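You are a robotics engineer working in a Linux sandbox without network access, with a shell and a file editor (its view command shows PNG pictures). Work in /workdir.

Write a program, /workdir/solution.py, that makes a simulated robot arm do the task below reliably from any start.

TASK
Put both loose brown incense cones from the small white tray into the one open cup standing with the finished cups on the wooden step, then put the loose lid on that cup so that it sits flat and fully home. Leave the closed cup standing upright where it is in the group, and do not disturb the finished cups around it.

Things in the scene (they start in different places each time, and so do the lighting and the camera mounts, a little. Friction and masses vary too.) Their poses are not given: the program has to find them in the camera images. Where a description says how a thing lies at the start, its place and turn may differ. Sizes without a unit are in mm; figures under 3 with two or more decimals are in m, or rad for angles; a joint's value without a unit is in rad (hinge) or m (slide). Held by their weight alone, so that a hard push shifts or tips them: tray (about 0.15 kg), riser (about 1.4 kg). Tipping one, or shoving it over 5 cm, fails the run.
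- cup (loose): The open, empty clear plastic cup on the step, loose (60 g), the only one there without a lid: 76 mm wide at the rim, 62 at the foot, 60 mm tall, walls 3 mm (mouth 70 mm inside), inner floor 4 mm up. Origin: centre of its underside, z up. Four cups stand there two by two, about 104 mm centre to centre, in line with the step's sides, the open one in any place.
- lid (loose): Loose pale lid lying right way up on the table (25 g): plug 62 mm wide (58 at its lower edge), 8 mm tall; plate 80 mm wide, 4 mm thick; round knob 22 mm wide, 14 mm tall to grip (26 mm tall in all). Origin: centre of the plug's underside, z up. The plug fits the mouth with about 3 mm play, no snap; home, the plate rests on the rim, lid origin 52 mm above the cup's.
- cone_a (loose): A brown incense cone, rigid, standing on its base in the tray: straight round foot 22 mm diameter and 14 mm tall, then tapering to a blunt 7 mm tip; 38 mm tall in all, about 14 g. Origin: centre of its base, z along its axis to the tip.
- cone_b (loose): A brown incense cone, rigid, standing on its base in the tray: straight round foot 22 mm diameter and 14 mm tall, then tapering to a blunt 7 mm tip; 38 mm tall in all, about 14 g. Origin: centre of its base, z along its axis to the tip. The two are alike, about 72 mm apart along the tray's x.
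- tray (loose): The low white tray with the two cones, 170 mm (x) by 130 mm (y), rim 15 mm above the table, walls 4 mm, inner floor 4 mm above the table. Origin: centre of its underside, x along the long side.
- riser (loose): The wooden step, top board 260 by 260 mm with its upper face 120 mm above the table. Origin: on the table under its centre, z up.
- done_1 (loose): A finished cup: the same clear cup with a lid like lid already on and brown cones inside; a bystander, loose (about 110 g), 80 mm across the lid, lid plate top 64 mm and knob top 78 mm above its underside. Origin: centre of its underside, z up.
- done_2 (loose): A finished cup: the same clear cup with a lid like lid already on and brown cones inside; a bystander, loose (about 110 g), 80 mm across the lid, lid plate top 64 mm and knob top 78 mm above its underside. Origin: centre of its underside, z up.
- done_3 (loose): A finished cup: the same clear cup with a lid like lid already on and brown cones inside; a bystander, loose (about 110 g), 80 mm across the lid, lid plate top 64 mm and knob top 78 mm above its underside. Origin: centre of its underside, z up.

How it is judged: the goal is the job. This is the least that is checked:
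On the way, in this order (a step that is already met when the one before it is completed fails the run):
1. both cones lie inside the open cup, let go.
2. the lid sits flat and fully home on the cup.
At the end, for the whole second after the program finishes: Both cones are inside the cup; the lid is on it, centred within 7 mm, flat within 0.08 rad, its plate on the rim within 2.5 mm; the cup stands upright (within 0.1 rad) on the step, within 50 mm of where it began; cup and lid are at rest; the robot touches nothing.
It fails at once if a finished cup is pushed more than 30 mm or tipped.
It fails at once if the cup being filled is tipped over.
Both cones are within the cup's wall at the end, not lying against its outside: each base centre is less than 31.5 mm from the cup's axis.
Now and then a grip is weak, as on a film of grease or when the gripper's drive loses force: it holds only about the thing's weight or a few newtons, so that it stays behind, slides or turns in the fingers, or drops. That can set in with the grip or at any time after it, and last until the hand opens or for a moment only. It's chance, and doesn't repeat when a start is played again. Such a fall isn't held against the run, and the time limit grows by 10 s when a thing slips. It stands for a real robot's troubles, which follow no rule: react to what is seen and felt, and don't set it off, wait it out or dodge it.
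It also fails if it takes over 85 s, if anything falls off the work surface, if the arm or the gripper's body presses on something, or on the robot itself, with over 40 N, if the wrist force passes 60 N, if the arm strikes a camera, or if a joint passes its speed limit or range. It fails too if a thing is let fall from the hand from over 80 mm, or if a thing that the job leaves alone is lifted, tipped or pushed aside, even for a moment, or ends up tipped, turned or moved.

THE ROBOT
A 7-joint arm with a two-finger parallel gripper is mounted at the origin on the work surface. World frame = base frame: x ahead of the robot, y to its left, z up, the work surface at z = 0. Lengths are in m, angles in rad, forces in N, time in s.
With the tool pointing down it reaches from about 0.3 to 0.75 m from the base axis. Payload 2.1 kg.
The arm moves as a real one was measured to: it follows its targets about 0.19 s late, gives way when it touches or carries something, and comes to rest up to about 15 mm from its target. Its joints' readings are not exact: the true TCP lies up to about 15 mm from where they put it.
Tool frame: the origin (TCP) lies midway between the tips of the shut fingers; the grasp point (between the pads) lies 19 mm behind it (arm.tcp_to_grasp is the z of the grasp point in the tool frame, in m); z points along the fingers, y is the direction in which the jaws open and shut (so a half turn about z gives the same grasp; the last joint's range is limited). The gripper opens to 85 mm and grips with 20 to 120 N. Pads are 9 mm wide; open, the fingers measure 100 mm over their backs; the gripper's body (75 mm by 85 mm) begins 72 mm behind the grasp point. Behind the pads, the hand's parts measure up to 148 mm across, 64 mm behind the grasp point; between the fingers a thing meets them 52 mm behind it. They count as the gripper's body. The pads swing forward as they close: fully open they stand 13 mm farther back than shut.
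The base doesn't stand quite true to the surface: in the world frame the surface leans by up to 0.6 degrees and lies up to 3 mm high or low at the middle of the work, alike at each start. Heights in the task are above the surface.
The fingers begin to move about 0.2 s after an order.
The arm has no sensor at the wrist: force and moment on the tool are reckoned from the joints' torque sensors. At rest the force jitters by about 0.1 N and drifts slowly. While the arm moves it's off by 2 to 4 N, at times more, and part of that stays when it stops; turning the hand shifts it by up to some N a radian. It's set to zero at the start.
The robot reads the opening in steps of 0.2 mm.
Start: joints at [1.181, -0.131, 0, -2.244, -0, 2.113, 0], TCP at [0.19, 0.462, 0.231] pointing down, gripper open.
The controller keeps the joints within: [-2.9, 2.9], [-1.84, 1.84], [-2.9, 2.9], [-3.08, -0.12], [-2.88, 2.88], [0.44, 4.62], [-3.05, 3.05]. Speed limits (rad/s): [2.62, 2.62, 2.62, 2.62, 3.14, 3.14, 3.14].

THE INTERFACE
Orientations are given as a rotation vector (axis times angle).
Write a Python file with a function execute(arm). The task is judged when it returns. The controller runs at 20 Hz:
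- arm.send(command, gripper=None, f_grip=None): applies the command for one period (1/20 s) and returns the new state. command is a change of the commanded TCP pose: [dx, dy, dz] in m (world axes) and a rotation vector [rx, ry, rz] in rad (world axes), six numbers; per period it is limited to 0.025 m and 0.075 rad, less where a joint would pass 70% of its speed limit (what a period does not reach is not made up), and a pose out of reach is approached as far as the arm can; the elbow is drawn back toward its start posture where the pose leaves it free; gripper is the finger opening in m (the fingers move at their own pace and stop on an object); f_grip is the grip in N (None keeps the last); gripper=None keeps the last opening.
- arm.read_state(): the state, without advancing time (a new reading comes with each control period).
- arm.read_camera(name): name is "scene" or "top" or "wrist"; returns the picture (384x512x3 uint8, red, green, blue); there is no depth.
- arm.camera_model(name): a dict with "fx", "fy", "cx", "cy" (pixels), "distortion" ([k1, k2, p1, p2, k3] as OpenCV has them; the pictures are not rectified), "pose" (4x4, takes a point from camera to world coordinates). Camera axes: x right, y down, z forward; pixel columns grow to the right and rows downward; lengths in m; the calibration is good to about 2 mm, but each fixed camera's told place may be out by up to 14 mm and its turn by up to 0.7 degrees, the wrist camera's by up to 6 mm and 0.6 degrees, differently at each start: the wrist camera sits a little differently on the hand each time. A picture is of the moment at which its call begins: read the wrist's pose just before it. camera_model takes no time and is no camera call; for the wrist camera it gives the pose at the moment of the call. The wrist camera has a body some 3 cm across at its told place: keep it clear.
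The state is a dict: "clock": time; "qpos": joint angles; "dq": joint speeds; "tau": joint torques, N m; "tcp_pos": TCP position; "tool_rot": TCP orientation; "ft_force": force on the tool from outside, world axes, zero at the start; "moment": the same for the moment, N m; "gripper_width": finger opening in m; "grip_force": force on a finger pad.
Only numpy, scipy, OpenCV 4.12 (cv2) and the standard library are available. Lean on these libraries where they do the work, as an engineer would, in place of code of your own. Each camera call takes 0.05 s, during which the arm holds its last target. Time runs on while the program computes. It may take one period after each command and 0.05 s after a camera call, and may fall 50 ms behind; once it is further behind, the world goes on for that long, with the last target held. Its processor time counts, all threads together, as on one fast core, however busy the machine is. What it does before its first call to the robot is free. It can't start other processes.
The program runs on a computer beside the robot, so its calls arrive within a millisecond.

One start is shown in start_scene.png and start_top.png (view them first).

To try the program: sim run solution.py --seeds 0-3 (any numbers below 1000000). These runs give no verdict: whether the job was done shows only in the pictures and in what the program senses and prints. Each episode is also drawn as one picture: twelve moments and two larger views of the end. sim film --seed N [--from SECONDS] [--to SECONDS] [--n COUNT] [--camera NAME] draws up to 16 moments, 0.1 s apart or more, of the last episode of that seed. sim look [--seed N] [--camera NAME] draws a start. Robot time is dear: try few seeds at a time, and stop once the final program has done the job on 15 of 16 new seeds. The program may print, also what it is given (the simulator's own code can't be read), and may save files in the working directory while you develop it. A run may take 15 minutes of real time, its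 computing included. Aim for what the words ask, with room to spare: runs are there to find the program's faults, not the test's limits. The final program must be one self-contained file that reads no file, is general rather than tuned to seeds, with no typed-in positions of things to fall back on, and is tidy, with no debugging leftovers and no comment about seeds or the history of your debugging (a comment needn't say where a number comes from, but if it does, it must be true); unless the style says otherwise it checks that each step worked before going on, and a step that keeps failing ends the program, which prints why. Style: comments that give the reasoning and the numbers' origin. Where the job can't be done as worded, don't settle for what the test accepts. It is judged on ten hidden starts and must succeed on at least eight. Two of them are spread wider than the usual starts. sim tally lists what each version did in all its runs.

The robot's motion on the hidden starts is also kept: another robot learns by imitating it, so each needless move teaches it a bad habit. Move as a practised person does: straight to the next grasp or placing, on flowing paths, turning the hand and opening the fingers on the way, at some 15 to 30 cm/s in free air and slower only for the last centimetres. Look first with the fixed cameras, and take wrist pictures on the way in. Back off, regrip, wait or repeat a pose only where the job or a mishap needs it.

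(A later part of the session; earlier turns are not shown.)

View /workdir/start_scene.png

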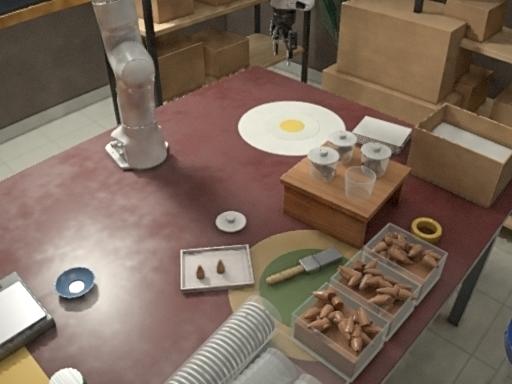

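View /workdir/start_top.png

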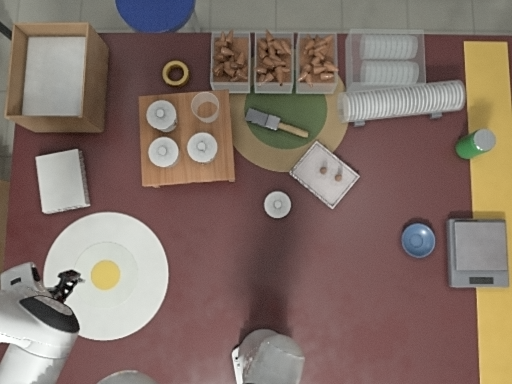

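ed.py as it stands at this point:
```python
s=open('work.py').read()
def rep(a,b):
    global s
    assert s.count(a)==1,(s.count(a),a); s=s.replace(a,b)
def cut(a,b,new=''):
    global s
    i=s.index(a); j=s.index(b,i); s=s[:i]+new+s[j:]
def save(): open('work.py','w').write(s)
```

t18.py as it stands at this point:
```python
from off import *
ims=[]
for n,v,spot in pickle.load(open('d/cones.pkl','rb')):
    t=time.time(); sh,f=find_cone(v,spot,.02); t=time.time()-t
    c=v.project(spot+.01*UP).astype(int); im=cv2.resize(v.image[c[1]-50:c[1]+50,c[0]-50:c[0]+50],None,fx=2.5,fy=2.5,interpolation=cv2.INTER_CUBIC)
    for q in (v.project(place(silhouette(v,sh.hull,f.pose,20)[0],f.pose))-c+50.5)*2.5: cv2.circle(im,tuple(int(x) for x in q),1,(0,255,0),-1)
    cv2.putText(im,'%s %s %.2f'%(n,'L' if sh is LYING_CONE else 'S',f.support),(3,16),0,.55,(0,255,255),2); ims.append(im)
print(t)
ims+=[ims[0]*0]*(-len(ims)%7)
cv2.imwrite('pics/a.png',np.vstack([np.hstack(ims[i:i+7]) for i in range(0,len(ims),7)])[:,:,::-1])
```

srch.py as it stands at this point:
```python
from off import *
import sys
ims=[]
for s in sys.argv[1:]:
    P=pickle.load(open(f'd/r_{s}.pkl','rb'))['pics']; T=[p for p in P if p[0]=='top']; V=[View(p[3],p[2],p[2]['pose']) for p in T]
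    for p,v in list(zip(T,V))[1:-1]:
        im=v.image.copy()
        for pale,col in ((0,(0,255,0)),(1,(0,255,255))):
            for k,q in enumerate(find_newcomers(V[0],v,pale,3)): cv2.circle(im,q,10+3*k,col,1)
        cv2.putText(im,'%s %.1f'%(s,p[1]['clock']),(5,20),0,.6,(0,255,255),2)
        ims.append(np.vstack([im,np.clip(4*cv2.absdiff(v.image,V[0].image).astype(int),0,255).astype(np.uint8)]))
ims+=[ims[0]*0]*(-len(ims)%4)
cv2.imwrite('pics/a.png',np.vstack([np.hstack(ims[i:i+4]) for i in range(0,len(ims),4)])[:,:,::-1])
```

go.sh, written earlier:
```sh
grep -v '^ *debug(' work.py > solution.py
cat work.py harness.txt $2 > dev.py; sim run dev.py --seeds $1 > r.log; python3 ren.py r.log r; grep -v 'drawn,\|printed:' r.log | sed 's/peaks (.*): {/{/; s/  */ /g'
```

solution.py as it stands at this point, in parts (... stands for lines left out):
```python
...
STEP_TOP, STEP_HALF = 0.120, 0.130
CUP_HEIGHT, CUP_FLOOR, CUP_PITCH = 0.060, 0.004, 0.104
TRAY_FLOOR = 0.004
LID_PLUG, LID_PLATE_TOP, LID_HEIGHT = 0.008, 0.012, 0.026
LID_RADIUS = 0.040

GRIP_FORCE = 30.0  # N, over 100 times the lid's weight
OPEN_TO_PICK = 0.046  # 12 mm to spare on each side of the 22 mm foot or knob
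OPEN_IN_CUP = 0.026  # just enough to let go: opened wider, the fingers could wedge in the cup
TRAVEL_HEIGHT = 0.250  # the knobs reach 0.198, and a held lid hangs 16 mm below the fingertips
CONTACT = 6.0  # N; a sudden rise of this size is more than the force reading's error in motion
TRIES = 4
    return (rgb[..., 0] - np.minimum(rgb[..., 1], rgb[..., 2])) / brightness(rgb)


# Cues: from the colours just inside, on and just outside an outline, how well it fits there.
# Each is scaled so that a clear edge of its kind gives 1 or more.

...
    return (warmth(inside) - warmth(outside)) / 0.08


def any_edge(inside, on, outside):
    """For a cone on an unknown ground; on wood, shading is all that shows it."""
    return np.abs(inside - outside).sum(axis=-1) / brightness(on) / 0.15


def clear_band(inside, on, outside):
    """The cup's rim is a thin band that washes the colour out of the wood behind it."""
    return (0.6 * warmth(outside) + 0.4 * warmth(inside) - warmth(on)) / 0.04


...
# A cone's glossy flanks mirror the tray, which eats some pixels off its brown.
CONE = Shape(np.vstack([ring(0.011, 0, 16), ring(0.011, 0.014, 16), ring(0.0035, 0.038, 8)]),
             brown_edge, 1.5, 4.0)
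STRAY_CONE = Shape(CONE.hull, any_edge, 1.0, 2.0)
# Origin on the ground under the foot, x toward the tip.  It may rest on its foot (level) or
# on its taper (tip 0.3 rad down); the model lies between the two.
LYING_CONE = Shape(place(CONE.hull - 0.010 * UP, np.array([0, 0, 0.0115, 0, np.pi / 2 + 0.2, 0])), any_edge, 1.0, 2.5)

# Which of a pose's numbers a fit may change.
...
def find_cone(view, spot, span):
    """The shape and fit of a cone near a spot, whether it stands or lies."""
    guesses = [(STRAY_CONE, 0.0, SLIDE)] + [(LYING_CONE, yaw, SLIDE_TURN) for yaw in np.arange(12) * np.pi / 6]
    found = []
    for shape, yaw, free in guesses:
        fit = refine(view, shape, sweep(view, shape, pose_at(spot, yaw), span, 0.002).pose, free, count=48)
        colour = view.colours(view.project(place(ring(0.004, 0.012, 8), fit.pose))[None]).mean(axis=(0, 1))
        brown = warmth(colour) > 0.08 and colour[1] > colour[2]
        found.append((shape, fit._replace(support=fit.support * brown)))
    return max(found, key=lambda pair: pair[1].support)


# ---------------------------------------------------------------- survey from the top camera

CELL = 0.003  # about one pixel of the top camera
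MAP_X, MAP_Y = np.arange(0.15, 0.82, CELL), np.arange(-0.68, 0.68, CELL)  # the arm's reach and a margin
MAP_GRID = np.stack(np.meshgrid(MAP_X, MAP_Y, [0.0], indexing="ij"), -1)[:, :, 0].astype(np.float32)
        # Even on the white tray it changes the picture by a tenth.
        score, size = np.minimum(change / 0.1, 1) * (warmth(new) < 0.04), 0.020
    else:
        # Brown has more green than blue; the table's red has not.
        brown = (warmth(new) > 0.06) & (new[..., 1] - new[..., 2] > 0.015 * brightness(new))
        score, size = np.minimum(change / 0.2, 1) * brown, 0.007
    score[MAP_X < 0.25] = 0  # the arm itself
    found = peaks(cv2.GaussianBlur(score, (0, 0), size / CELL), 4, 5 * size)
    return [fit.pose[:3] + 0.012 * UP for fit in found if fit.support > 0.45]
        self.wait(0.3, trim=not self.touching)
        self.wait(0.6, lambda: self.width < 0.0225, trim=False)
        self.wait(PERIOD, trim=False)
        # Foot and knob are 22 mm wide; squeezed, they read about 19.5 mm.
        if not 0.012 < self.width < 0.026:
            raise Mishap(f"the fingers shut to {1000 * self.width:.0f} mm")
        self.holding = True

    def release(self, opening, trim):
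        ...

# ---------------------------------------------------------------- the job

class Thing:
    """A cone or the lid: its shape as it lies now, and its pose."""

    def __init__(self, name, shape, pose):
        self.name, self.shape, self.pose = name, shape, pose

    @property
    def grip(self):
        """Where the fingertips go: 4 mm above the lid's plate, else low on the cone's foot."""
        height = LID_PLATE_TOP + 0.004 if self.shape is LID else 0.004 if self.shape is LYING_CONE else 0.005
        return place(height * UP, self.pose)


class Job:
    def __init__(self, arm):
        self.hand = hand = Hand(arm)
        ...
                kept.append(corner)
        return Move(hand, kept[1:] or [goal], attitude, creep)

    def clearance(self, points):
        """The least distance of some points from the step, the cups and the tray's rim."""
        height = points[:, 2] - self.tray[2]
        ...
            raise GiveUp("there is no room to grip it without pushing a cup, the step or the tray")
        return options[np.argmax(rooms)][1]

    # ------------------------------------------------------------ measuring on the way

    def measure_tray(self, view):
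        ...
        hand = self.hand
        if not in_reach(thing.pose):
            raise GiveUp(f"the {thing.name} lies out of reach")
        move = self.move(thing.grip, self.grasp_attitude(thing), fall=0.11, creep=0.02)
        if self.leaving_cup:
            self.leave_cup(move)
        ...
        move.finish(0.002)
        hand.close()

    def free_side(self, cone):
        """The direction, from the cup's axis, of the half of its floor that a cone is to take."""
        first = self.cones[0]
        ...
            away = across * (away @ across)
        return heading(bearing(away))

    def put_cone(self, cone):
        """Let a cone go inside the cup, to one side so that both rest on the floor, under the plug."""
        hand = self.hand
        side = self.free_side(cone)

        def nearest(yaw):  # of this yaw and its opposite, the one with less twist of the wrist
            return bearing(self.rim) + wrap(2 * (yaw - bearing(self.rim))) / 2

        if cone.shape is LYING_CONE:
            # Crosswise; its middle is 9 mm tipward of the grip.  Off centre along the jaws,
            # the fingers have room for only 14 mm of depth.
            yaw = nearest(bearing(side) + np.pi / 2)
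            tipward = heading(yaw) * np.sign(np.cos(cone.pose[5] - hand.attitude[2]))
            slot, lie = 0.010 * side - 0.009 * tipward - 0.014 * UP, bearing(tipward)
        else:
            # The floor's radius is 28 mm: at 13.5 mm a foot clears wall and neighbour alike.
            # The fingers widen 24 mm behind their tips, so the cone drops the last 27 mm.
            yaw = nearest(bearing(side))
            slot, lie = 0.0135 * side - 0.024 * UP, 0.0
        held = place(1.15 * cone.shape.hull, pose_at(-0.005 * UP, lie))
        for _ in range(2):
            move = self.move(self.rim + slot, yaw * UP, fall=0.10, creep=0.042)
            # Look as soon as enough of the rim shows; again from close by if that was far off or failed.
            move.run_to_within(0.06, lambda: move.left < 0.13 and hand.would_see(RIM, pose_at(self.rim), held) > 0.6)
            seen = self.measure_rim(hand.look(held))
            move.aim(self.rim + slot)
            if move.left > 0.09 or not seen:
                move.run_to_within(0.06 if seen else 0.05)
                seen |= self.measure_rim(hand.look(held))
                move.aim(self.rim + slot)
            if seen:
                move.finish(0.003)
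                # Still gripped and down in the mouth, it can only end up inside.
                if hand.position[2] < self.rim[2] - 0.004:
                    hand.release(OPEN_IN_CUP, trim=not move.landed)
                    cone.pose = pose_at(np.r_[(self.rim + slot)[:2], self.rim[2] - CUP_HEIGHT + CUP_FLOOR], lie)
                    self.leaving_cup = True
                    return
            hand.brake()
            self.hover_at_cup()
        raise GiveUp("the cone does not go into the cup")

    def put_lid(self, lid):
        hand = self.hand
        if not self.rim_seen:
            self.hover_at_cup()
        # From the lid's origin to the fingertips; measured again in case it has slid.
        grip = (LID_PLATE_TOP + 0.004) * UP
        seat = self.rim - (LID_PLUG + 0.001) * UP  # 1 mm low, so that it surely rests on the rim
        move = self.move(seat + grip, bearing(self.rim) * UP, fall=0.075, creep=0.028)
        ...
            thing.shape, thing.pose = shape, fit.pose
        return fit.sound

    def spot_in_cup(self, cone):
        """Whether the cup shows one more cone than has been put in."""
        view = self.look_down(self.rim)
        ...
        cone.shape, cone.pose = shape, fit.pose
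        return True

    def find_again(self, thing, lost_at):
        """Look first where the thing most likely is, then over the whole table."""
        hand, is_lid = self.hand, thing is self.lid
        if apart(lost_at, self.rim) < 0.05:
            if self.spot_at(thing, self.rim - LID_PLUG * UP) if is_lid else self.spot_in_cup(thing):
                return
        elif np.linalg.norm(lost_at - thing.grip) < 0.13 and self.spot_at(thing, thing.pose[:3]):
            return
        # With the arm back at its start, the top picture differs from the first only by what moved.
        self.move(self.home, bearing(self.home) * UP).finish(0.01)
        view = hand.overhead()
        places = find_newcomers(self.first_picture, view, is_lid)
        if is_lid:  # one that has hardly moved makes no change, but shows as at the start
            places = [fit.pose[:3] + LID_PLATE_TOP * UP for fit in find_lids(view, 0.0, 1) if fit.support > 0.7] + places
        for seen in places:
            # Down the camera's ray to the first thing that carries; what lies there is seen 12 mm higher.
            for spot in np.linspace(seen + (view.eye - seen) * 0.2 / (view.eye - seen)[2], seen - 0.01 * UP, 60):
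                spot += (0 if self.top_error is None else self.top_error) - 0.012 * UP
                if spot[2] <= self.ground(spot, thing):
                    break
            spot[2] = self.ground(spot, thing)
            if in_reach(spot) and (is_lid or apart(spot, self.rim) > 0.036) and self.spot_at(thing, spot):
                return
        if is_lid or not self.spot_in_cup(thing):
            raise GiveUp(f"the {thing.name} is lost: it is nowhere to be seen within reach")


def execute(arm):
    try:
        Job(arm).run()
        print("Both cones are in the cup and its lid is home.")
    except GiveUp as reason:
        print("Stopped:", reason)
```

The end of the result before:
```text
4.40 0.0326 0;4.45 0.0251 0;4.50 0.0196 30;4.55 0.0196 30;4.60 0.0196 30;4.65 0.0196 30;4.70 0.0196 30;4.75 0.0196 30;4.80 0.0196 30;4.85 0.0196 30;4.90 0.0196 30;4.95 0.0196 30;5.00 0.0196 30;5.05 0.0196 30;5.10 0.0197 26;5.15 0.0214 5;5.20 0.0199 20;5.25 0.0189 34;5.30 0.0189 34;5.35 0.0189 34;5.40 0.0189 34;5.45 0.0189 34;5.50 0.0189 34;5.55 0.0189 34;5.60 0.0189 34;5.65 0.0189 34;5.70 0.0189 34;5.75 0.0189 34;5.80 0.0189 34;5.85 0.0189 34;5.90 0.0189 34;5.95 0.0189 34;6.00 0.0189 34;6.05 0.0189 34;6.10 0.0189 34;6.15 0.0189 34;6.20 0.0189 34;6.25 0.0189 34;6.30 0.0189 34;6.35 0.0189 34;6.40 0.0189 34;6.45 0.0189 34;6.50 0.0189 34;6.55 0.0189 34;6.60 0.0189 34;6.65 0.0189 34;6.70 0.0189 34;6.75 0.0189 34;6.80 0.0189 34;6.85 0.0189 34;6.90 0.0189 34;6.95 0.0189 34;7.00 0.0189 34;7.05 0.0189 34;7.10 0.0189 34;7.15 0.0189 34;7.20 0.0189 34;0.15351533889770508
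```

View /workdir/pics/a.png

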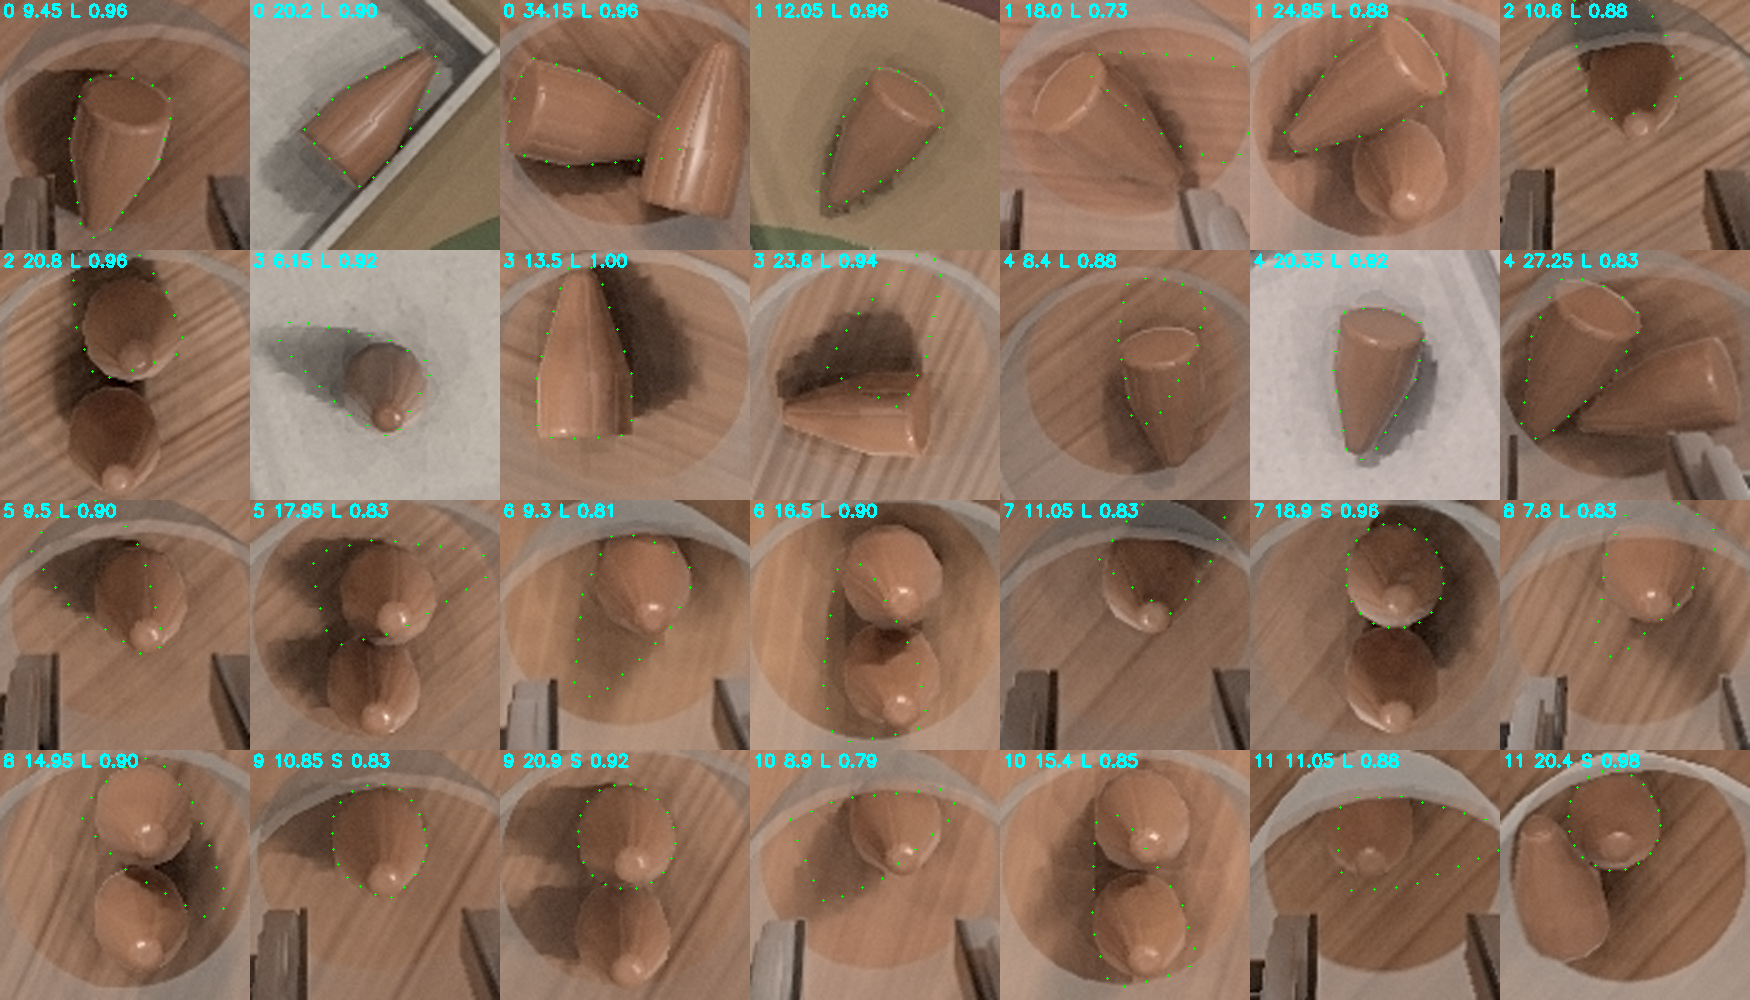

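```bash
cd /workdir; python3 - <<'E'
from ed import *
cut("def any_edge(","def clear_band(",'''def any_edge(inside, on, outside):
    """For a cone on any ground: mainly a change of hue, which shadows do not make; on wood, shading."""
    a, b = brightness(inside), brightness(outside)
    hue = np.abs(inside / a[..., None] - outside / b[..., None]).sum(axis=-1)
    return hue / 0.07 + np.minimum(np.abs(a - b) / (a + b) / 0.2, 0.3)


''')
rep("STRAY_CONE = Shape(CONE.hull, any_edge, 1.0, 2.0)","STRAY_CONE = Shape(CONE.hull, any_edge, 1.5, 3.0)")
rep("0])), any_edge, 1.0, 2.5)","0])), any_edge, 1.5, 3.0)")
cut("    found = []\n    for shape, yaw, free in guesses:","\n\n# ---------------------------------------------------------------- survey",'''    found = []
    for shape, yaw, free in guesses:
        fit = refine(view, shape, sweep(view, shape, pose_at(spot, yaw), span, 0.002).pose, free, count=48)
        # Ranked by how much of the outline has cone inside it and ground outside.
        pixels, normals, _ = trace(view, silhouette(view, shape.hull, fit.pose, 48), fit.pose, free)
        inside, outside = (view.colours((pixels + d * normals)[None]) for d in (-3, 2))
        found.append((np.mean(np.minimum(any_edge(inside, None, outside), 1) * is_brown(inside)), shape, fit))
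    rank, shape, fit = max(found, key=lambda entry: entry[0])
    debug('rank', rank, found[0][0])
    return shape, fit if rank > 0.3 else fit._replace(support=0.0)
''')
rep('''# Cues: from''','''def is_brown(rgb):
    """Brown has more green than blue; the table's red has not."""
    return (warmth(rgb) > 0.05) & (rgb[..., 1] - rgb[..., 2] > 0.012 * brightness(rgb))


# Cues: from''')
cut("        # Brown has more green than blue; the table's red has not.\n        brown","    score[MAP_X","        score, size = np.minimum(change / 0.2, 1) * is_brown(new), 0.007\n")
save()
E
sed -i 's/^ims=\[\]/ims=[];W.debug=lambda *a:print("%.2f %.2f"%a[1:],end=" | ")/' t18.py; python3 t18.py; python3 srch.py 3 2>&1 | tail -1; python3 - <<'E'
import pickle,cv2,numpy as np
T=[p for p in pickle.load(open('d/r_3.pkl','rb'))['pics'] if p[0] in('top','scene')]
cv2.imwrite('pics/b.png',np.hstack([cv2.resize(T[1][3][110:240,130:260],None,fx=5,fy=5),cv2.resize(T[-1][3][100:230,230:360],None,fx=5,fy=5)])[:,:,::-1])
E
python3 t18.py >/dev/null
```

View /workdir/pics/a.png

View /workdir/pics/b.png

```text
0.82 0.75 | 1.00 0.84 | 0.82 0.71 | 0.83 0.66 | 0.70 0.64 | 0.63 0.62 | 0.81 0.77 | 0.85 0.81 | 0.96 0.96 | 0.75 0.73 | 0.86 0.69 | 0.66 0.59 | 1.00 0.82 | 0.76 0.71 | 0.81 0.81 | 0.76 0.76 | 0.71 0.71 | 0.77 0.68 | 0.81 0.81 | 0.86 0.86 | 0.68 0.57 | 0.75 0.75 | 0.70 0.65 | 0.71 0.71 | 0.66 0.59 | 0.70 0.65 | 0.72 0.56 | 0.81 0.74 | 0.1564197540283203
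TypeError: find_newcomers() takes 3 positional arguments but 4 were given
```

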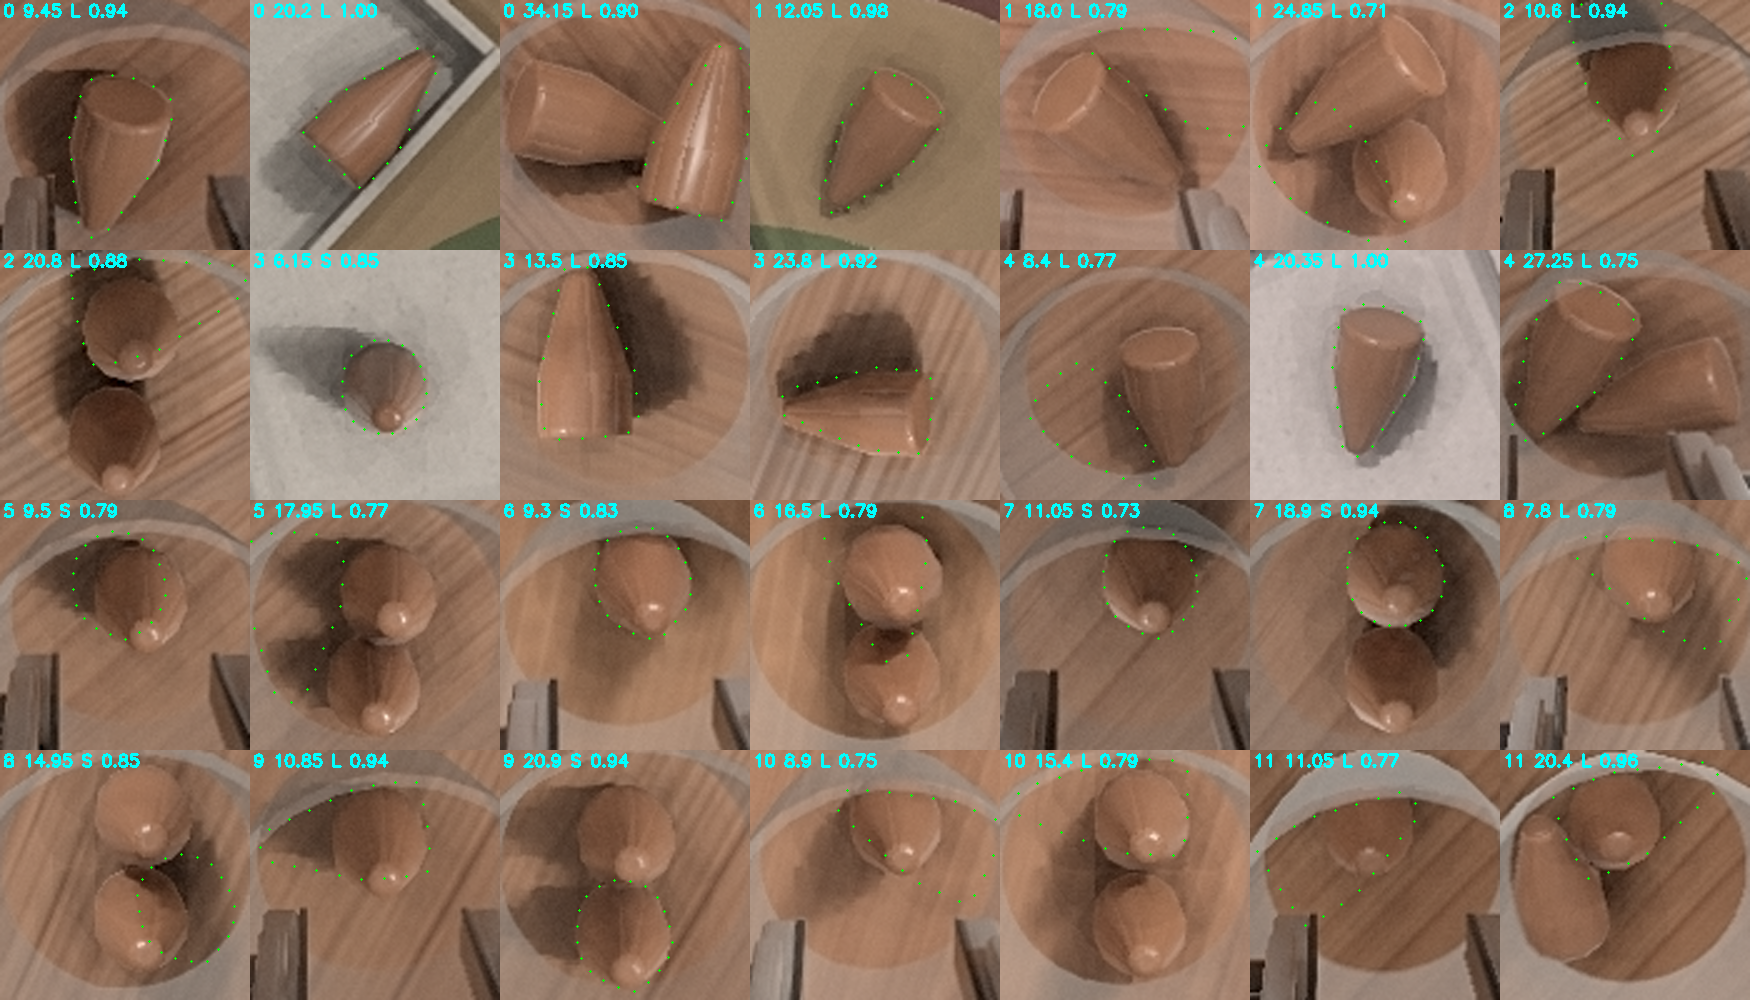

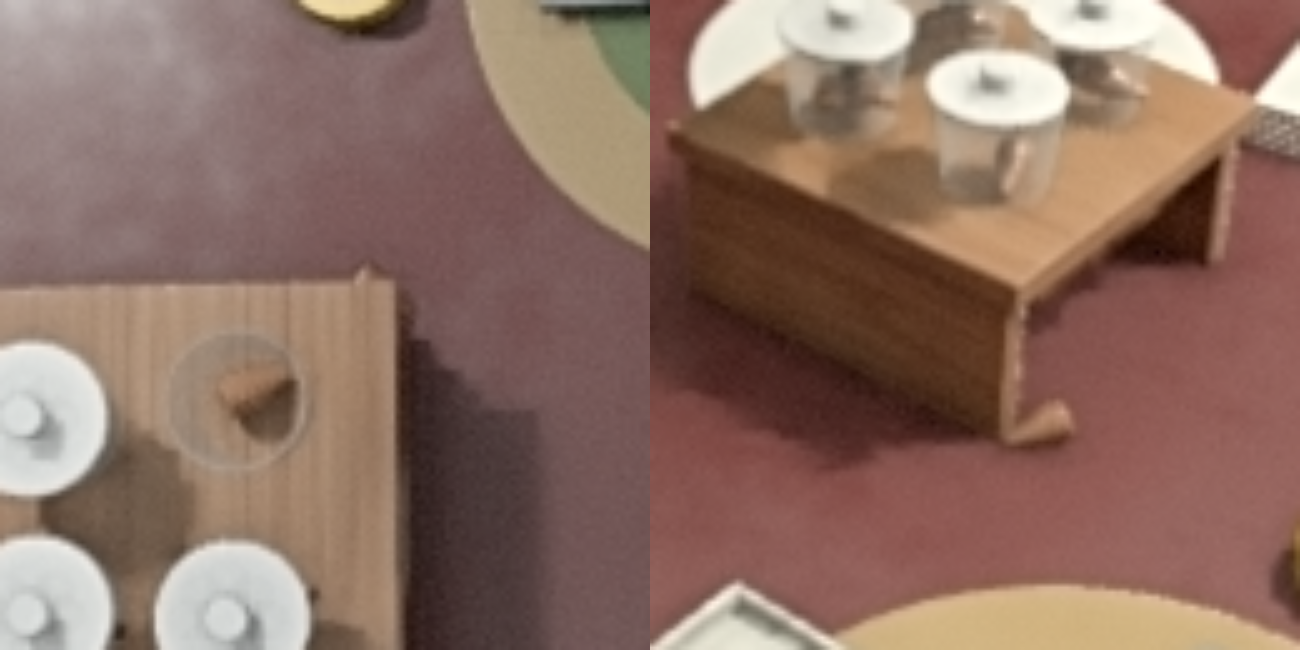

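```bash
cd /workdir; python3 - <<'E'
from ed import *
cut("class Thing:","class Job:",'''class Thing:
    """A cone or the lid: its shape as it lies now, its pose, and how high up the fingertips go."""

    def __init__(self, name, shape, pose):
        self.name, self.shape, self.pose, self.grip_height = name, shape, pose, None

    @property
    def grip(self):
        return place(self.grip_height * UP, self.pose)


''')
cut("    def clearance(","    # ------------------------------------------------------------ measuring",'''    def room(self, points):
        """By how much some points of the hand clear the step, the cups and the tray's walls.

        Less a margin: 6 mm for the step and the cups, whose places are known less well.
        """
        height = points[:, 2] - self.tray[2]
        gaps = [np.hypot(self.step_distance(points), np.maximum(height - STEP_TOP + 0.006, 0)) - 0.006]
        for cup in self.finished + [self.rim]:
            radial = np.linalg.norm(points[:, :2] - cup[:2], axis=1)
            gaps.append(np.maximum(radial - LID_RADIUS, points[:, 2] - self.rim[2] - 0.004) - 0.006)
        local = (points - self.tray[:3]) @ rotation(self.tray[3:])
        from_wall = np.abs((np.abs(local[:, :2]) - [0.083, 0.063]).max(axis=1)) - 0.002
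        gaps.append(np.maximum(from_wall - 0.002, height - 0.016))
        return np.min(gaps)

    def plan_grasp(self, thing):
        """Upright, untwisted and low if there is room; else the least departure that makes room."""
        near, far = hand_parts(OPEN_TO_PICK)
        # The whole line that the fingertips sweep, so that no wall gets between the jaws.
        tips = box((-0.005, 0.005), np.linspace(-0.031, 0.031, 22), (0,))
        points = np.vstack([tips] + near[2:] + far)
        ahead = bearing(thing.pose)
        turns = [(turn, 0.0) for turn in np.arange(-6, 7) * np.pi / 12]
        tilts = [np.zeros(3), *ring(0.2, 0, 8), *ring(0.4, 0, 8)]
        if thing.shape is LID:
            heights, tilts = [LID_GRIP], [np.cross(UP, rotation(thing.pose[3:])[:, 2])]
        elif thing.shape is LYING_CONE:
            # Across the axis; the closing jaws square up a cone that lies somewhat askew.  Beside
            # a wall of the tray the grip must be high, at the very middle of the cone.
            turns = [(wrap(thing.pose[5] + flip + skew - ahead), 3 * abs(skew))
                     for flip in (0, np.pi) for skew in (0, -0.35, 0.35)]
            heights = [0.004, 0.0125]
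        else:
            heights = [CONE_GRIP]
        options = [(abs(turn) + cost + 8 * np.linalg.norm(tilt) + 400 * height, height, tilt + (ahead + turn) * UP)
                   for turn, cost in turns if abs(turn) < 2.5 for tilt in tilts for height in heights]
        for _, thing.grip_height, attitude in sorted(options, key=lambda option: option[0]):
            at = points @ orientation(attitude).T + thing.grip
            if at[:, 2].min() > thing.pose[2] - 0.001 and self.room(at) > 0:
                return attitude
        raise GiveUp(f"there is no room to grip the {thing.name} without pushing a cup, the step or the tray")

''')
rep("        move = self.move(thing.grip, self.grasp_attitude(thing), fall=0.11, creep=0.02)","        attitude = self.plan_grasp(thing)\n        move = self.move(thing.grip, attitude, fall=0.11, creep=0.02)")
rep("TRAVEL_HEIGHT = ","CONE_GRIP = 0.005  # fingertips above the base: 9 mm of the straight foot lie between the pads\nLID_GRIP = LID_PLATE_TOP + 0.004  # 10 mm of the knob do\nTRAVEL_HEIGHT = ")
rep("grip = (LID_PLATE_TOP + 0.004) * UP","grip = LID_GRIP * UP")
rep("LID_PLUG, LID_PLATE_TOP, LID_HEIGHT = 0.008, 0.012, 0.026\nLID_RADIUS = 0.040","LID_PLUG, LID_PLATE_TOP, LID_RADIUS = 0.008, 0.012, 0.040")
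cut("        # Foot and knob are 22 mm wide; squeezed","        self.holding = True",'''        # Foot and knob are 22 mm wide and read about 19.5 mm when squeezed; a cone caught
        # together with the tray's wall reads 23 mm.
        width = self.width
        if not 0.012 < width < 0.0225:
            self.opening = OPEN_TO_PICK
            self.wait(0.3, trim=False)
            raise Mishap(f"the fingers shut to {1000 * width:.0f} mm")
''')
cut("    def free_side(","    def put_lid(",'''    def put_cone(self, cone):
        """Let a cone go inside the cup, to one side so that both rest on the floor, under the plug."""
        hand = self.hand
        yaw = bearing(self.rim)
        side = heading(yaw) * (-1 if cone is self.cones[0] else 1)
        if cone.shape is LYING_CONE:
            # Crosswise; its middle is 9 mm tipward of the grip.  Off centre along the jaws,
            # the fingers have room for only 14 mm of depth.
            yaw += np.copysign(np.pi / 2, wrap(hand.attitude[2] - bearing(hand.position)))
            tipward = heading(yaw) * np.sign(np.cos(cone.pose[5] - hand.attitude[2]))
            middle, offset, lie = -0.009 * tipward - 0.014 * UP, 0.010 * side, bearing(tipward)
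        else:
            # The floor's radius is 28 mm: 14.5 mm out, a foot clears the wall by 2.5 mm and its
            # neighbour by 7.  The fingers widen 24 mm behind their tips, which limits the depth.
            middle, offset, lie = -0.024 * UP, 0.0145 * side, 0.0
        held = place(1.15 * cone.shape.hull, pose_at(-cone.grip_height * UP, lie))
        # A cone that has turned in the fingers may catch on the rim; it then gets the whole mouth.
        for slot in (middle + offset, middle):
            move = self.move(self.rim + slot, yaw * UP, fall=0.10, creep=0.042)
            # Look as soon as enough of the rim shows; again from close by if that was far off or failed.
            move.run_to_within(0.06, lambda: move.left < 0.13 and hand.would_see(RIM, pose_at(self.rim), held) > 0.6)
            seen = self.measure_rim(hand.look(held))
            move.aim(self.rim + slot)
            if move.left > 0.09 or not seen:
                move.run_to_within(0.06 if seen else 0.05)
                seen |= self.measure_rim(hand.look(held))
                move.aim(self.rim + slot)
            if not (seen or self.rim_seen):
                hand.brake()
                self.hover_at_cup()
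                move = self.move(self.rim + slot, yaw * UP, fall=0.10, creep=0.042)
            move.finish(0.003)
            # Still gripped and down in the mouth, it can only end up inside.
            if self.in_mouth(hand.position):
                hand.release(OPEN_IN_CUP, trim=not move.landed)
                self.settle_in_cup(cone)
                return
            Move(hand, [hand.wanted + 0.06 * UP], hand.attitude).run()
        raise GiveUp("the cone does not go into the cup")

    def in_mouth(self, point):
        return apart(point, self.rim) < 0.022 and point[2] < self.rim[2] - 0.004

    def settle_in_cup(self, cone):
        cone.pose = pose_at(self.rim - (CUP_HEIGHT - CUP_FLOOR) * UP)
        self.leaving_cup = self.in_mouth(self.hand.position)

''')
cut("    def spot_in_cup(","\n\ndef execute",'''    def find_again(self, thing, lost_at):
        """Look first where the thing most likely is, then over the whole table."""
        hand, is_lid = self.hand, thing is self.lid
        if is_lid and apart(lost_at, self.rim) < 0.05:
            if self.spot_at(thing, self.rim - LID_PLUG * UP):
                return
        elif not is_lid and self.in_mouth(lost_at - 0.02 * UP):  # it fell from 16 mm above the rim at most
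            hand.opening = OPEN_IN_CUP
            return self.settle_in_cup(thing)
        elif np.linalg.norm(lost_at - thing.grip) < 0.13 and self.spot_at(thing, thing.pose[:3]):
            return
        # With the arm back at its start, the top picture differs from the first only by what moved.
        hand.opening = OPEN_TO_PICK
        self.move(self.home, bearing(self.home) * UP).finish(0.01)
        view = hand.overhead()
        places = find_newcomers(self.first_picture, view, is_lid)
        if is_lid:  # one that has hardly moved makes no change, but shows as at the start
            places = [fit.pose[:3] + LID_PLATE_TOP * UP for fit in find_lids(view, 0.0, 1) if fit.support > 0.7] + places
        cup_changed = False
        for seen in places:
            # Down the camera's ray to the first thing that carries; what lies there is seen 12 mm higher.
            for spot in np.linspace(seen + (view.eye - seen) * 0.2 / (view.eye - seen)[2], seen - 0.01 * UP, 60):
                spot += (0 if self.top_error is None else self.top_error) - 0.012 * UP
                if spot[2] <= self.ground(spot, thing):
                    break
            spot[2] = self.ground(spot, thing)
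            if not is_lid and apart(spot, self.rim) < 0.045:
                cup_changed = True
            elif in_reach(spot) and self.spot_at(thing, spot):
                return
        # Cones in the cup, brown on wood, cannot be counted reliably; so this is by elimination.
        if cup_changed and apart(lost_at, self.rim) < 0.08:
            print("The cone fell over the cup and lies nowhere else: taken to be inside.")
            return self.settle_in_cup(thing)
        raise GiveUp(f"the {thing.name} is lost: it is nowhere to be seen within reach")
''')
rep("    debug('rank', rank, found[0][0])\n","    debug('rank', rank, found[0][0])\n")
rep("rank > 0.3 else","rank > 0.55 else")
save()
E
(cat drop.txt; echo 'PLAN=[(.015,.03,.07),(.04,.015,.13),(.08,-.02,.2),(.025,.05,-.03)]') > d1.txt; bash go.sh 0,6,12-15 d1.txt | grep -v '^ tray\|^ pads'
```

```text
seed 0: ran (51.4 s)
 {'wrist_N': 4.2, 'joint_speed': 0.35}
 560626
 thing [ 582.1 -170.4 7.3 0. 0. 0. ] s0.93/1.00
 closed 4.55 0.0196 30.03 [0.5 1.4 0.2]
 INJECT 0 5.3 [ 0.5798 -0.1371 0.0861]
 6.0 s, cone: it slipped out of the fingers
 newcomers [570. -65. 0. 0. 0. 0.] s0.76/1.00 [597. 19. 0. 0. 0. 0.] s0.35/1.00 [501. 187. 0. 0. 0. 0.] s0.34/1.00 [549. -35. 0. 0. 0. 0.] s0.31/1.00
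 rank 0.9117029 0.6722873
 spot [569.6 -72.6 3.3] [ 565.2 -71.1 3.3 0. 0. 3978.7] s0.92/1.00 True
 thing [ 565.5 -70.7 3.3 0. 0. 3962.9] s0.97/1.00
 thing [ 566.5 -68.9 3.3 0. 0. 3968.5] s0.89/1.00
 closed 14.7 0.0191 30.255 [-0. 0.1 -0.1]
 rim [492.1 364. 188. 0. 0. 0. ] s0.56/0.61 [484.5 346.1 255.5]
 rim [491.4 364.3 187.9 0. 0. 0. ] s0.70/0.70 [478.9 365.3 216. ]
 release 20.95 0.0191 [-1.9 -1.5 1.9] True
 rim [491.3 364.3 187.9 0. 0. 0. ] s0.73/0.79 [487.6 371.9 210.8]
 thing [ 512.4 -176.4 7.9 0. 0. 0. ] s0.98/1.00
 closed 27.0 0.0196 29.9021 [ 0.5 0.4 -0.7]
 rim [491.1 362.2 186.7 0. 0. 0. ] s0.56/0.65 [506.8 290.2 257.7]
 INJECT 1 29.8 [0.5056 0.352 0.2504]
 rim [491.3 363. 187.4 0. 0. 0. ] s0.73/0.73 [501.4 370.8 221.5]
 30.4 s, cone: it slipped out of the fingers
 thing [554.4 7.8 6. 0. 0. 0. ] s1.00/1.00
 thing [553. 8.8 5.2 0. 0. 0. ] s0.97/0.97
 closed 35.05 0.0194 29.8515 [0.8 0.5 1. ]
 INJECT 2 36.1 [0.5369 0.0712 0.2002]
 36.8 s, lid: it slipped out of the fingers
 newcomers [513. 64. 0. 0. 0. 0.] s0.88/1.00 [ 588. -170. 0. 0. 0. 0.] s0.51/1.00 [ 489. -167. 0. 0. 0. 0.] s0.33/1.00 [ 303. -569. 0. 0. 0. 0.] s0.22/1.00
 spot [512.9 52.7 3.9] [511.6 54.7 12. 2.8 -2.6 0. ] s1.00/1.00 False
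 thing [511.5 54.7 11.9 2.8 -2.6 0. ] s1.00/1.00
 thing [511.2 55.7 11.5 2.8 -2.6 0. ] s0.92/0.92
 closed 43.8 0.0102 0.2971 [2.2 1.1 1.8]
 44.1 s, lid: the fingers shut to 10 mm
 spot [511.2 55.7 11.5] [515.4 38.7 11.6 4.9 3.2 0. ] s1.00/1.00 False
 thing [515.5 38.5 11.8 4.9 3.2 0. ] s1.00/1.00
 thing [515.1 38.8 11.6 4.9 3.2 0. ] s0.97/0.97
 closed 46.7 0.0102 1.1154 [0.8 1.4 1.5]
 47.0 s, lid: the fingers shut to 10 mm
 spot [515.1 38.8 11.6] [517.9 22.8 11.5 10.5 3.4 0. ] s1.00/1.00 False
 thing [518. 22.6 11.6 10.5 3.4 0. ] s1.00/1.00
 thing [517.6 23. 11.3 10.5 3.4 0. ] s0.92/0.92
 closed 49.65 0.0102 1.2905 [1.2 1.6 1.7]
 50.0 s, lid: the fingers shut to 10 mm
 Stopped: the lid failed 4 times, last because the fingers shut to 10 mm
seed 6: ran (50.95 s)
 {'wrist_N': 3.6, 'joint_speed': 0.4}
 014767
 thing [ 589.8 -197.3 7.7 0. 0. 0. ] s0.91/1.00
 closed 5.1 0.0196 30.1522 [-0.5 -0.2 -1. ]
 INJECT 0 5.55 [ 0.5944 -0.1991 0.029 ]
 6.2 s, cone: it slipped out of the fingers
 newcomers [ 621. -143. 0. 0. 0. 0.] s0.71/1.00 [498. 154. 0. 0. 0. 0.] s0.28/1.00 [537. 184. 0. 0. 0. 0.] s0.27/1.00 [420. 541. 0. 0. 0. 0.] s0.27/1.00
 rank 1.0 0.88121873
 spot [ 627.6 -144.2 7.7] [ 625.6 -146.8 7.7 0. 0. 5761.2] s0.98/1.00 True
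 thing [ 625.4 -146.8 7.7 0. 0. 5746.8] s0.94/1.00
 thing [ 625.6 -146.2 7.7 0. 0. 5774.5] s0.66/1.00
 closed 14.9 0.0183 29.149 [1.4 0.6 0.2]
 rim [516.8 176.2 186.3 0. 0. 0. ] s0.79/0.79 [534.2 89.7 250.1]
 rim [517.8 178.6 186.7 0. 0. 0. ] s0.60/0.64 [505.7 181.9 229.5]
 release 18.25 0.0183 [-1.1 -0.6 0.2] True
 rim [517.5 178.9 186.4 0. 0. 0. ] s0.62/0.70 [506.3 182.3 209.1]
 thing [ 534.4 -179.9 7.3 0. 0. 0. ] s0.95/1.00
 closed 21.95 0.0194 29.7852 [-0.6 1.1 0.6]
 INJECT 1 22.55 [ 0.5408 -0.1708 0.0541]
 23.2 s, cone: it slipped out of the fingers
 newcomers [519. 202. 0. 0. 0. 0.] s0.92/1.00 [603. 34. 0. 0. 0. 0.] s0.92/1.00 [543. 175. 0. 0. 0. 0.] s0.48/1.00 [552. 217. 0. 0. 0. 0.] s0.44/1.00
 rank 0.88573545 0.6806281
 spot [610.4 31.4 3.3] [ 613.4 44.6 3.3 0. 0. 4304.2] s0.98/1.00 True
 thing [ 612.8 44.6 3.3 0. 0. 4318.1] s0.95/1.00
 thing [ 612.7 44.7 3.3 0. 0. 4302.8] s0.94/1.00
 closed 32.05 0.0196 30.925 [ 0.8 0.4 -0.2]
 rim [519.1 177.4 186. 0. 0. 0. ] s0.62/0.66 [540.2 171.9 263.1]
 rim [518.9 178.1 186.3 0. 0. 0. ] s0.74/0.74 [522.8 188.2 229.8]
 release 35.35 0.0196 [-0.5 0.2 0.7] True
 rim [518.9 178.4 186.6 0. 0. 0. ] s0.76/0.76 [526.4 187.8 213.2]
 thing [462.3 0.6 6.5 0. 0. 0. ] s1.00/1.00
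 thing [460.9 1.8 5.7 0. 0. 0. ] s0.96/0.96
 closed 40.05 0.0196 29.908 [-1.4 0.3 -0.9]
 INJECT 2 41.8 [0.5156 0.1558 0.2585]
 held [-1. -0.3 15.6] [520.2 175.8 228.4 0. 0. 0. ] s0.69/0.69
 42.5 s, lid: it slipped out of the fingers
 spot [518.9 178.4 178.6] [522.7 183.5 182.6 109. -95.3 0. ] s0.91/0.91 False
 thing [522.7 183.5 182.7 109. -95.3 0. ] s0.94/0.94
 thing [522.7 183.5 182.7 109. -95.3 0. ] s0.98/0.98
 closed 45.95 0.0194 30.6173 [-1.4 -0.4 -0.4]
 held [-1. -1.1 16.8] [520.7 182.4 181.3 0. 0. 0. ] s0.53/0.70
 release 48.7 0.0194 [1.9 0.9 0.3] False
 seated [ 2.5 -0. -8.1] [521.4 178.4 178.5 -12.6 -2.9 0. ] s0.86/0.86
 Both cones are in the cup and its lid is home.
seed 12: ran (58.25 s)
 {'wrist_N': 5.89, 'joint_speed': 0.38}
 767040
 thing [ 560.3 -229. 7. 0. 0. 0. ] s0.86/1.00
 closed 4.85 0.0196 29.9054 [-0.2 0.3 -0.1]
 INJECT 0 5.2 [ 0.562 -0.231 0.0159]
 5.8 s, cone: it slipped out of the fingers
 newcomers [ 606. -215. 0. 0. 0. 0.] s0.85/1.00 [684. 505. 0. 0. 0. 0.] s0.13/1.00 [678. 571. 0. 0. 0. 0.] s0.12/1.00 [675. 469. 0. 0. 0. 0.] s0.09/1.00
 rank 1.0 0.8295129
 spot [ 612.6 -231.4 7. ] [ 608. -232.3 7. 0. 0. 5424.6] s1.00/1.00 True
 thing [ 607.9 -232.4 7. 0. 0. 5429.3] s0.99/1.00
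 thing [ 607.7 -232.1 7. 0. 0. 5435.6] s0.98/1.00
 closed 14.95 0.0191 29.86 [ 2.1 -0.3 -0.5]
 rim [644.8 323.6 188.2 0. 0. 0. ] s0.82/0.82 [632.4 225.6 258.9]
 rim [645.4 325.5 187.9 0. 0. 0. ] s0.54/0.62 [631.8 328.5 229.6]
 release 18.95 0.0191 [-1.5 -2. 2. ] True
 rim [643.4 325.6 188.2 0. 0. 0. ] s0.50/0.71 [632.5 326.8 211.5]
 thing [ 534.4 -274.8 7.8 0. 0. 0. ] s0.83/1.00
 closed 23.65 0.0194 29.9094 [-0.4 1.6 -0.3]
 INJECT 1 24.15 [ 0.539 -0.2743 0.0352]
 24.8 s, cone: it slipped out of the fingers
 newcomers [ 570. -188. 0. 0. 0. 0.] s0.79/1.00 [651. 391. 0. 0. 0. 0.] s0.77/1.00 [666. 358. 0. 0. 0. 0.] s0.64/1.00 [ 552. -134. 0. 0. 0. 0.] s0.29/1.00
 rank 1.0 0.86575717
 spot [ 577. -204.7 7.8] [ 574.6 -205.1 7.8 0. 0. 5642.7] s1.00/1.00 True
 thing [ 574.4 -205.1 7.8 0. 0. 5638.7] s0.98/1.00
 thing [ 574.5 -204.8 7.8 0. 0. 5648.7] s0.97/1.00
 closed 33.75 0.0191 29.8417 [ 0.9 0.8 -1.5]
 rim [643.7 323.6 187.3 0. 0. 0. ] s1.00/1.00 [638.7 247.6 262.7]
 rim [643.9 325.1 187.7 0. 0. 0. ] s0.49/0.59 [649.5 336.6 227.6]
 release 37.75 0.0191 [ 0.3 -1. 0.2] True
 rim [643.6 325.6 188. 0. 0. 0. ] s0.53/0.73 [645.6 333.6 213.3]
 thing [666.7 -60.6 6.1 0. 0. 0. ] s0.95/0.95
 thing [665.3 -59.8 5.6 0. 0. 0. ] s0.95/0.95
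 closed 42.6 0.0194 30.297 [ 0.9 -0.1 0.7]
 INJECT 2 43.25 [ 0.6708 -0.049 0.0847]
 43.9 s, lid: it slipped out of the fingers
 newcomers [657. 52. 0. 0. 0. 0.] s0.88/1.00 [ 534. -239. 0. 0. 0. 0.] s0.52/1.00 [ 609. -593. 0. 0. 0. 0.] s0.20/1.00 [ 633. -242. 0. 0. 0. 0.] s0.17/1.00
 spot [663.9 35.7 3.8] [664.8 39.9 6.1 -4.8 -11.2 0. ] s1.00/1.00 False
 thing [664.7 39.9 6.1 -4.8 -11.2 0. ] s1.00/1.00
 thing [664.5 40.6 5.5 -4.8 -11.2 0. ] s0.94/0.94
 closed 52.45 0.0194 30.5169 [1.1 0. 0.4]
 held [ 0.8 0.4 16. ] [643.3 322.3 228.9 0. 0. 0. ] s0.70/0.70
 release 56.0 0.0194 [1.4 0.2 0.6] False
 seated [ 2. -0.6 -8.7] [645.6 325.1 179.3 3.8 -11.4 0. ] s0.83/0.86
 Both cones are in the cup and its lid is home.
seed 13: ran (12.4 s)
 {'wrist_N': 3.74, 'joint_speed': 0.28}
 744386
 thing [ 570.5 -127.7 7. 0. 0. 0. ] s0.98/1.00
 closed 4.4 0.0194 30.1384 [-0.3 1.5 0.3]
 INJECT 0 5.1 [ 0.5708 -0.1072 0.0892]
 5.8 s, cone: it slipped out of the fingers
 newcomers [588. 52. 0. 0. 0. 0.] s0.68/1.00 [555. 67. 0. 0. 0. 0.] s0.55/1.00 [558. 31. 0. 0. 0. 0.] s0.12/1.00 [780. 490. 0. 0. 0. 0.] s0.09/1.00
 rank 0.9691994 0.9035404
 spot [580.4 38.1 3. ] [ 564.3 42.9 3. 0. 0. -408.6] s0.98/1.00 True
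 Stopped: there is no room to grip the cone without pushing a cup, the step or the tray
seed 14: ran (43.1 s)
 {'wrist_N': 4.55, 'joint_speed': 0.46}
 446779
 thing [524.4 -79.6 7.9 0. 0. 0. ] s0.94/1.00
 closed 4.15 0.0194 29.3123 [-0.5 1.3 0.2]
 INJECT 0 4.6 [ 0.5274 -0.0797 0.0271]
 5.2 s, cone: it slipped out of the fingers
 newcomers [531. -2. 0. 0. 0. 0.] s0.73/1.00 [654. 547. 0. 0. 0. 0.] s0.20/1.00 [657. 637. 0. 0. 0. 0.] s0.17/1.00 [657. 589. 0. 0. 0. 0.] s0.15/1.00
 rank 0.97788125 0.80231124
 spot [540.7 -19.1 7.9] [ 539. -20.9 7.9 0. 0. 6029.2] s1.00/1.00 True
 thing [ 538.7 -20.9 7.9 0. 0. 6025.4] s1.00/1.00
 thing [ 538.5 -20.3 7.9 0. 0. 6029.1] s0.96/1.00
 closed 13.05 0.0182 29.2996 [0.5 0.6 0.2]
 rim [544.2 277.7 188. 0. 0. 0. ] s1.00/1.00 [531.7 199.5 261.9]
 rim [545.2 279.3 187.2 0. 0. 0. ] s0.65/0.65 [533. 279. 233.6]
 release 16.25 0.0182 [-1.6 -0.9 1. ] True
 rim [543.3 279.3 186.8 0. 0. 0. ] s0.54/0.69 [533.1 281.8 208.7]
 thing [501.5 -23.6 7.5 0. 0. 0. ] s0.88/1.00
 closed 19.85 0.0194 29.3911 [-2. 0.4 0.2]
 INJECT 1 20.45 [ 0.5046 -0.0119 0.0568]
 21.1 s, cone: it slipped out of the fingers
 newcomers [537. 340. 0. 0. 0. 0.] s0.87/1.00 [519. 178. 0. 0. 0. 0.] s0.75/1.00 [567. 319. 0. 0. 0. 0.] s0.55/1.00 [570. 355. 0. 0. 0. 0.] s0.18/1.00
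 rank 0.95409936 0.778264
 spot [529.7 159.8 3.5] [ 538. 155.6 3.5 0. 0. 1082.4] s0.81/1.00 True
 thing [ 536.8 155.7 3.5 0. 0. 1314.3] s0.99/1.00
 thing [ 535.7 155.9 3.5 0. 0. 1236.2] s0.95/1.00
 closed 28.6 0.0205 28.4118 [-2.3 -0.5 -0.8]
 rim [545.1 277.6 186.5 0. 0. 0. ] s0.43/0.62 [559. 275.3 228.4]
 release 31.7 0.0205 [-1.7 -1.1 0.6] True
 rim [546.3 278.1 187.4 0. 0. 0. ] s0.49/0.67 [560.1 273. 211.9]
 thing [ 600.5 -271.1 4. 0. 0. 0. ] s0.99/0.99
 thing [ 598.4 -270.6 5.1 0. 0. 0. ] s0.95/0.95
 closed 37.55 0.0196 30.4761 [-0.7 0.7 -0.4]
 INJECT 2 40.2 [0.5498 0.2504 0.2616]
 held [-1.4 -0.4 15.9] [548.5 271. 232.3 0. 0. 0. ] s0.69/0.69
 40.9 s, lid: it slipped out of the fingers
 spot [546.3 278.1 179.4] [545.3 277.4 179. -11.4 2.8 0. ] s0.98/0.98 False
 Both cones are in the cup and its lid is home.
seed 15: ran (10.55 s)
 {'wrist_N': 3.99, 'joint_speed': 0.26}
 365630
 thing [ 508.4 -152.5 5.4 0. 0. 0. ] s0.79/1.00
 closed 4.35 0.0197 29.9073 [-1.2 1.7 0.3]
 5.0 s, cone: it slipped out of the fingers
 INJECT 0 5.1 [ 0.5129 -0.1192 0.0848]
 rank 0.47209576 0.47209576
 spot [ 508.4 -152.5 5.4] [ 513.1 -147.8 5.4 0. 0. 0. ] s0.00/1.00 False
 newcomers [660. 520. 0. 0. 0. 0.] s0.21/1.00 [798. 58. 0. 0. 0. 0.] s0.20/1.00 [657. 631. 0. 0. 0. 0.] s0.20/1.00 [657. 679. 0. 0. 0. 0.] s0.19/1.00
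 Stopped: the cone is lost: it is nowhere to be seen within reach
6 run
```

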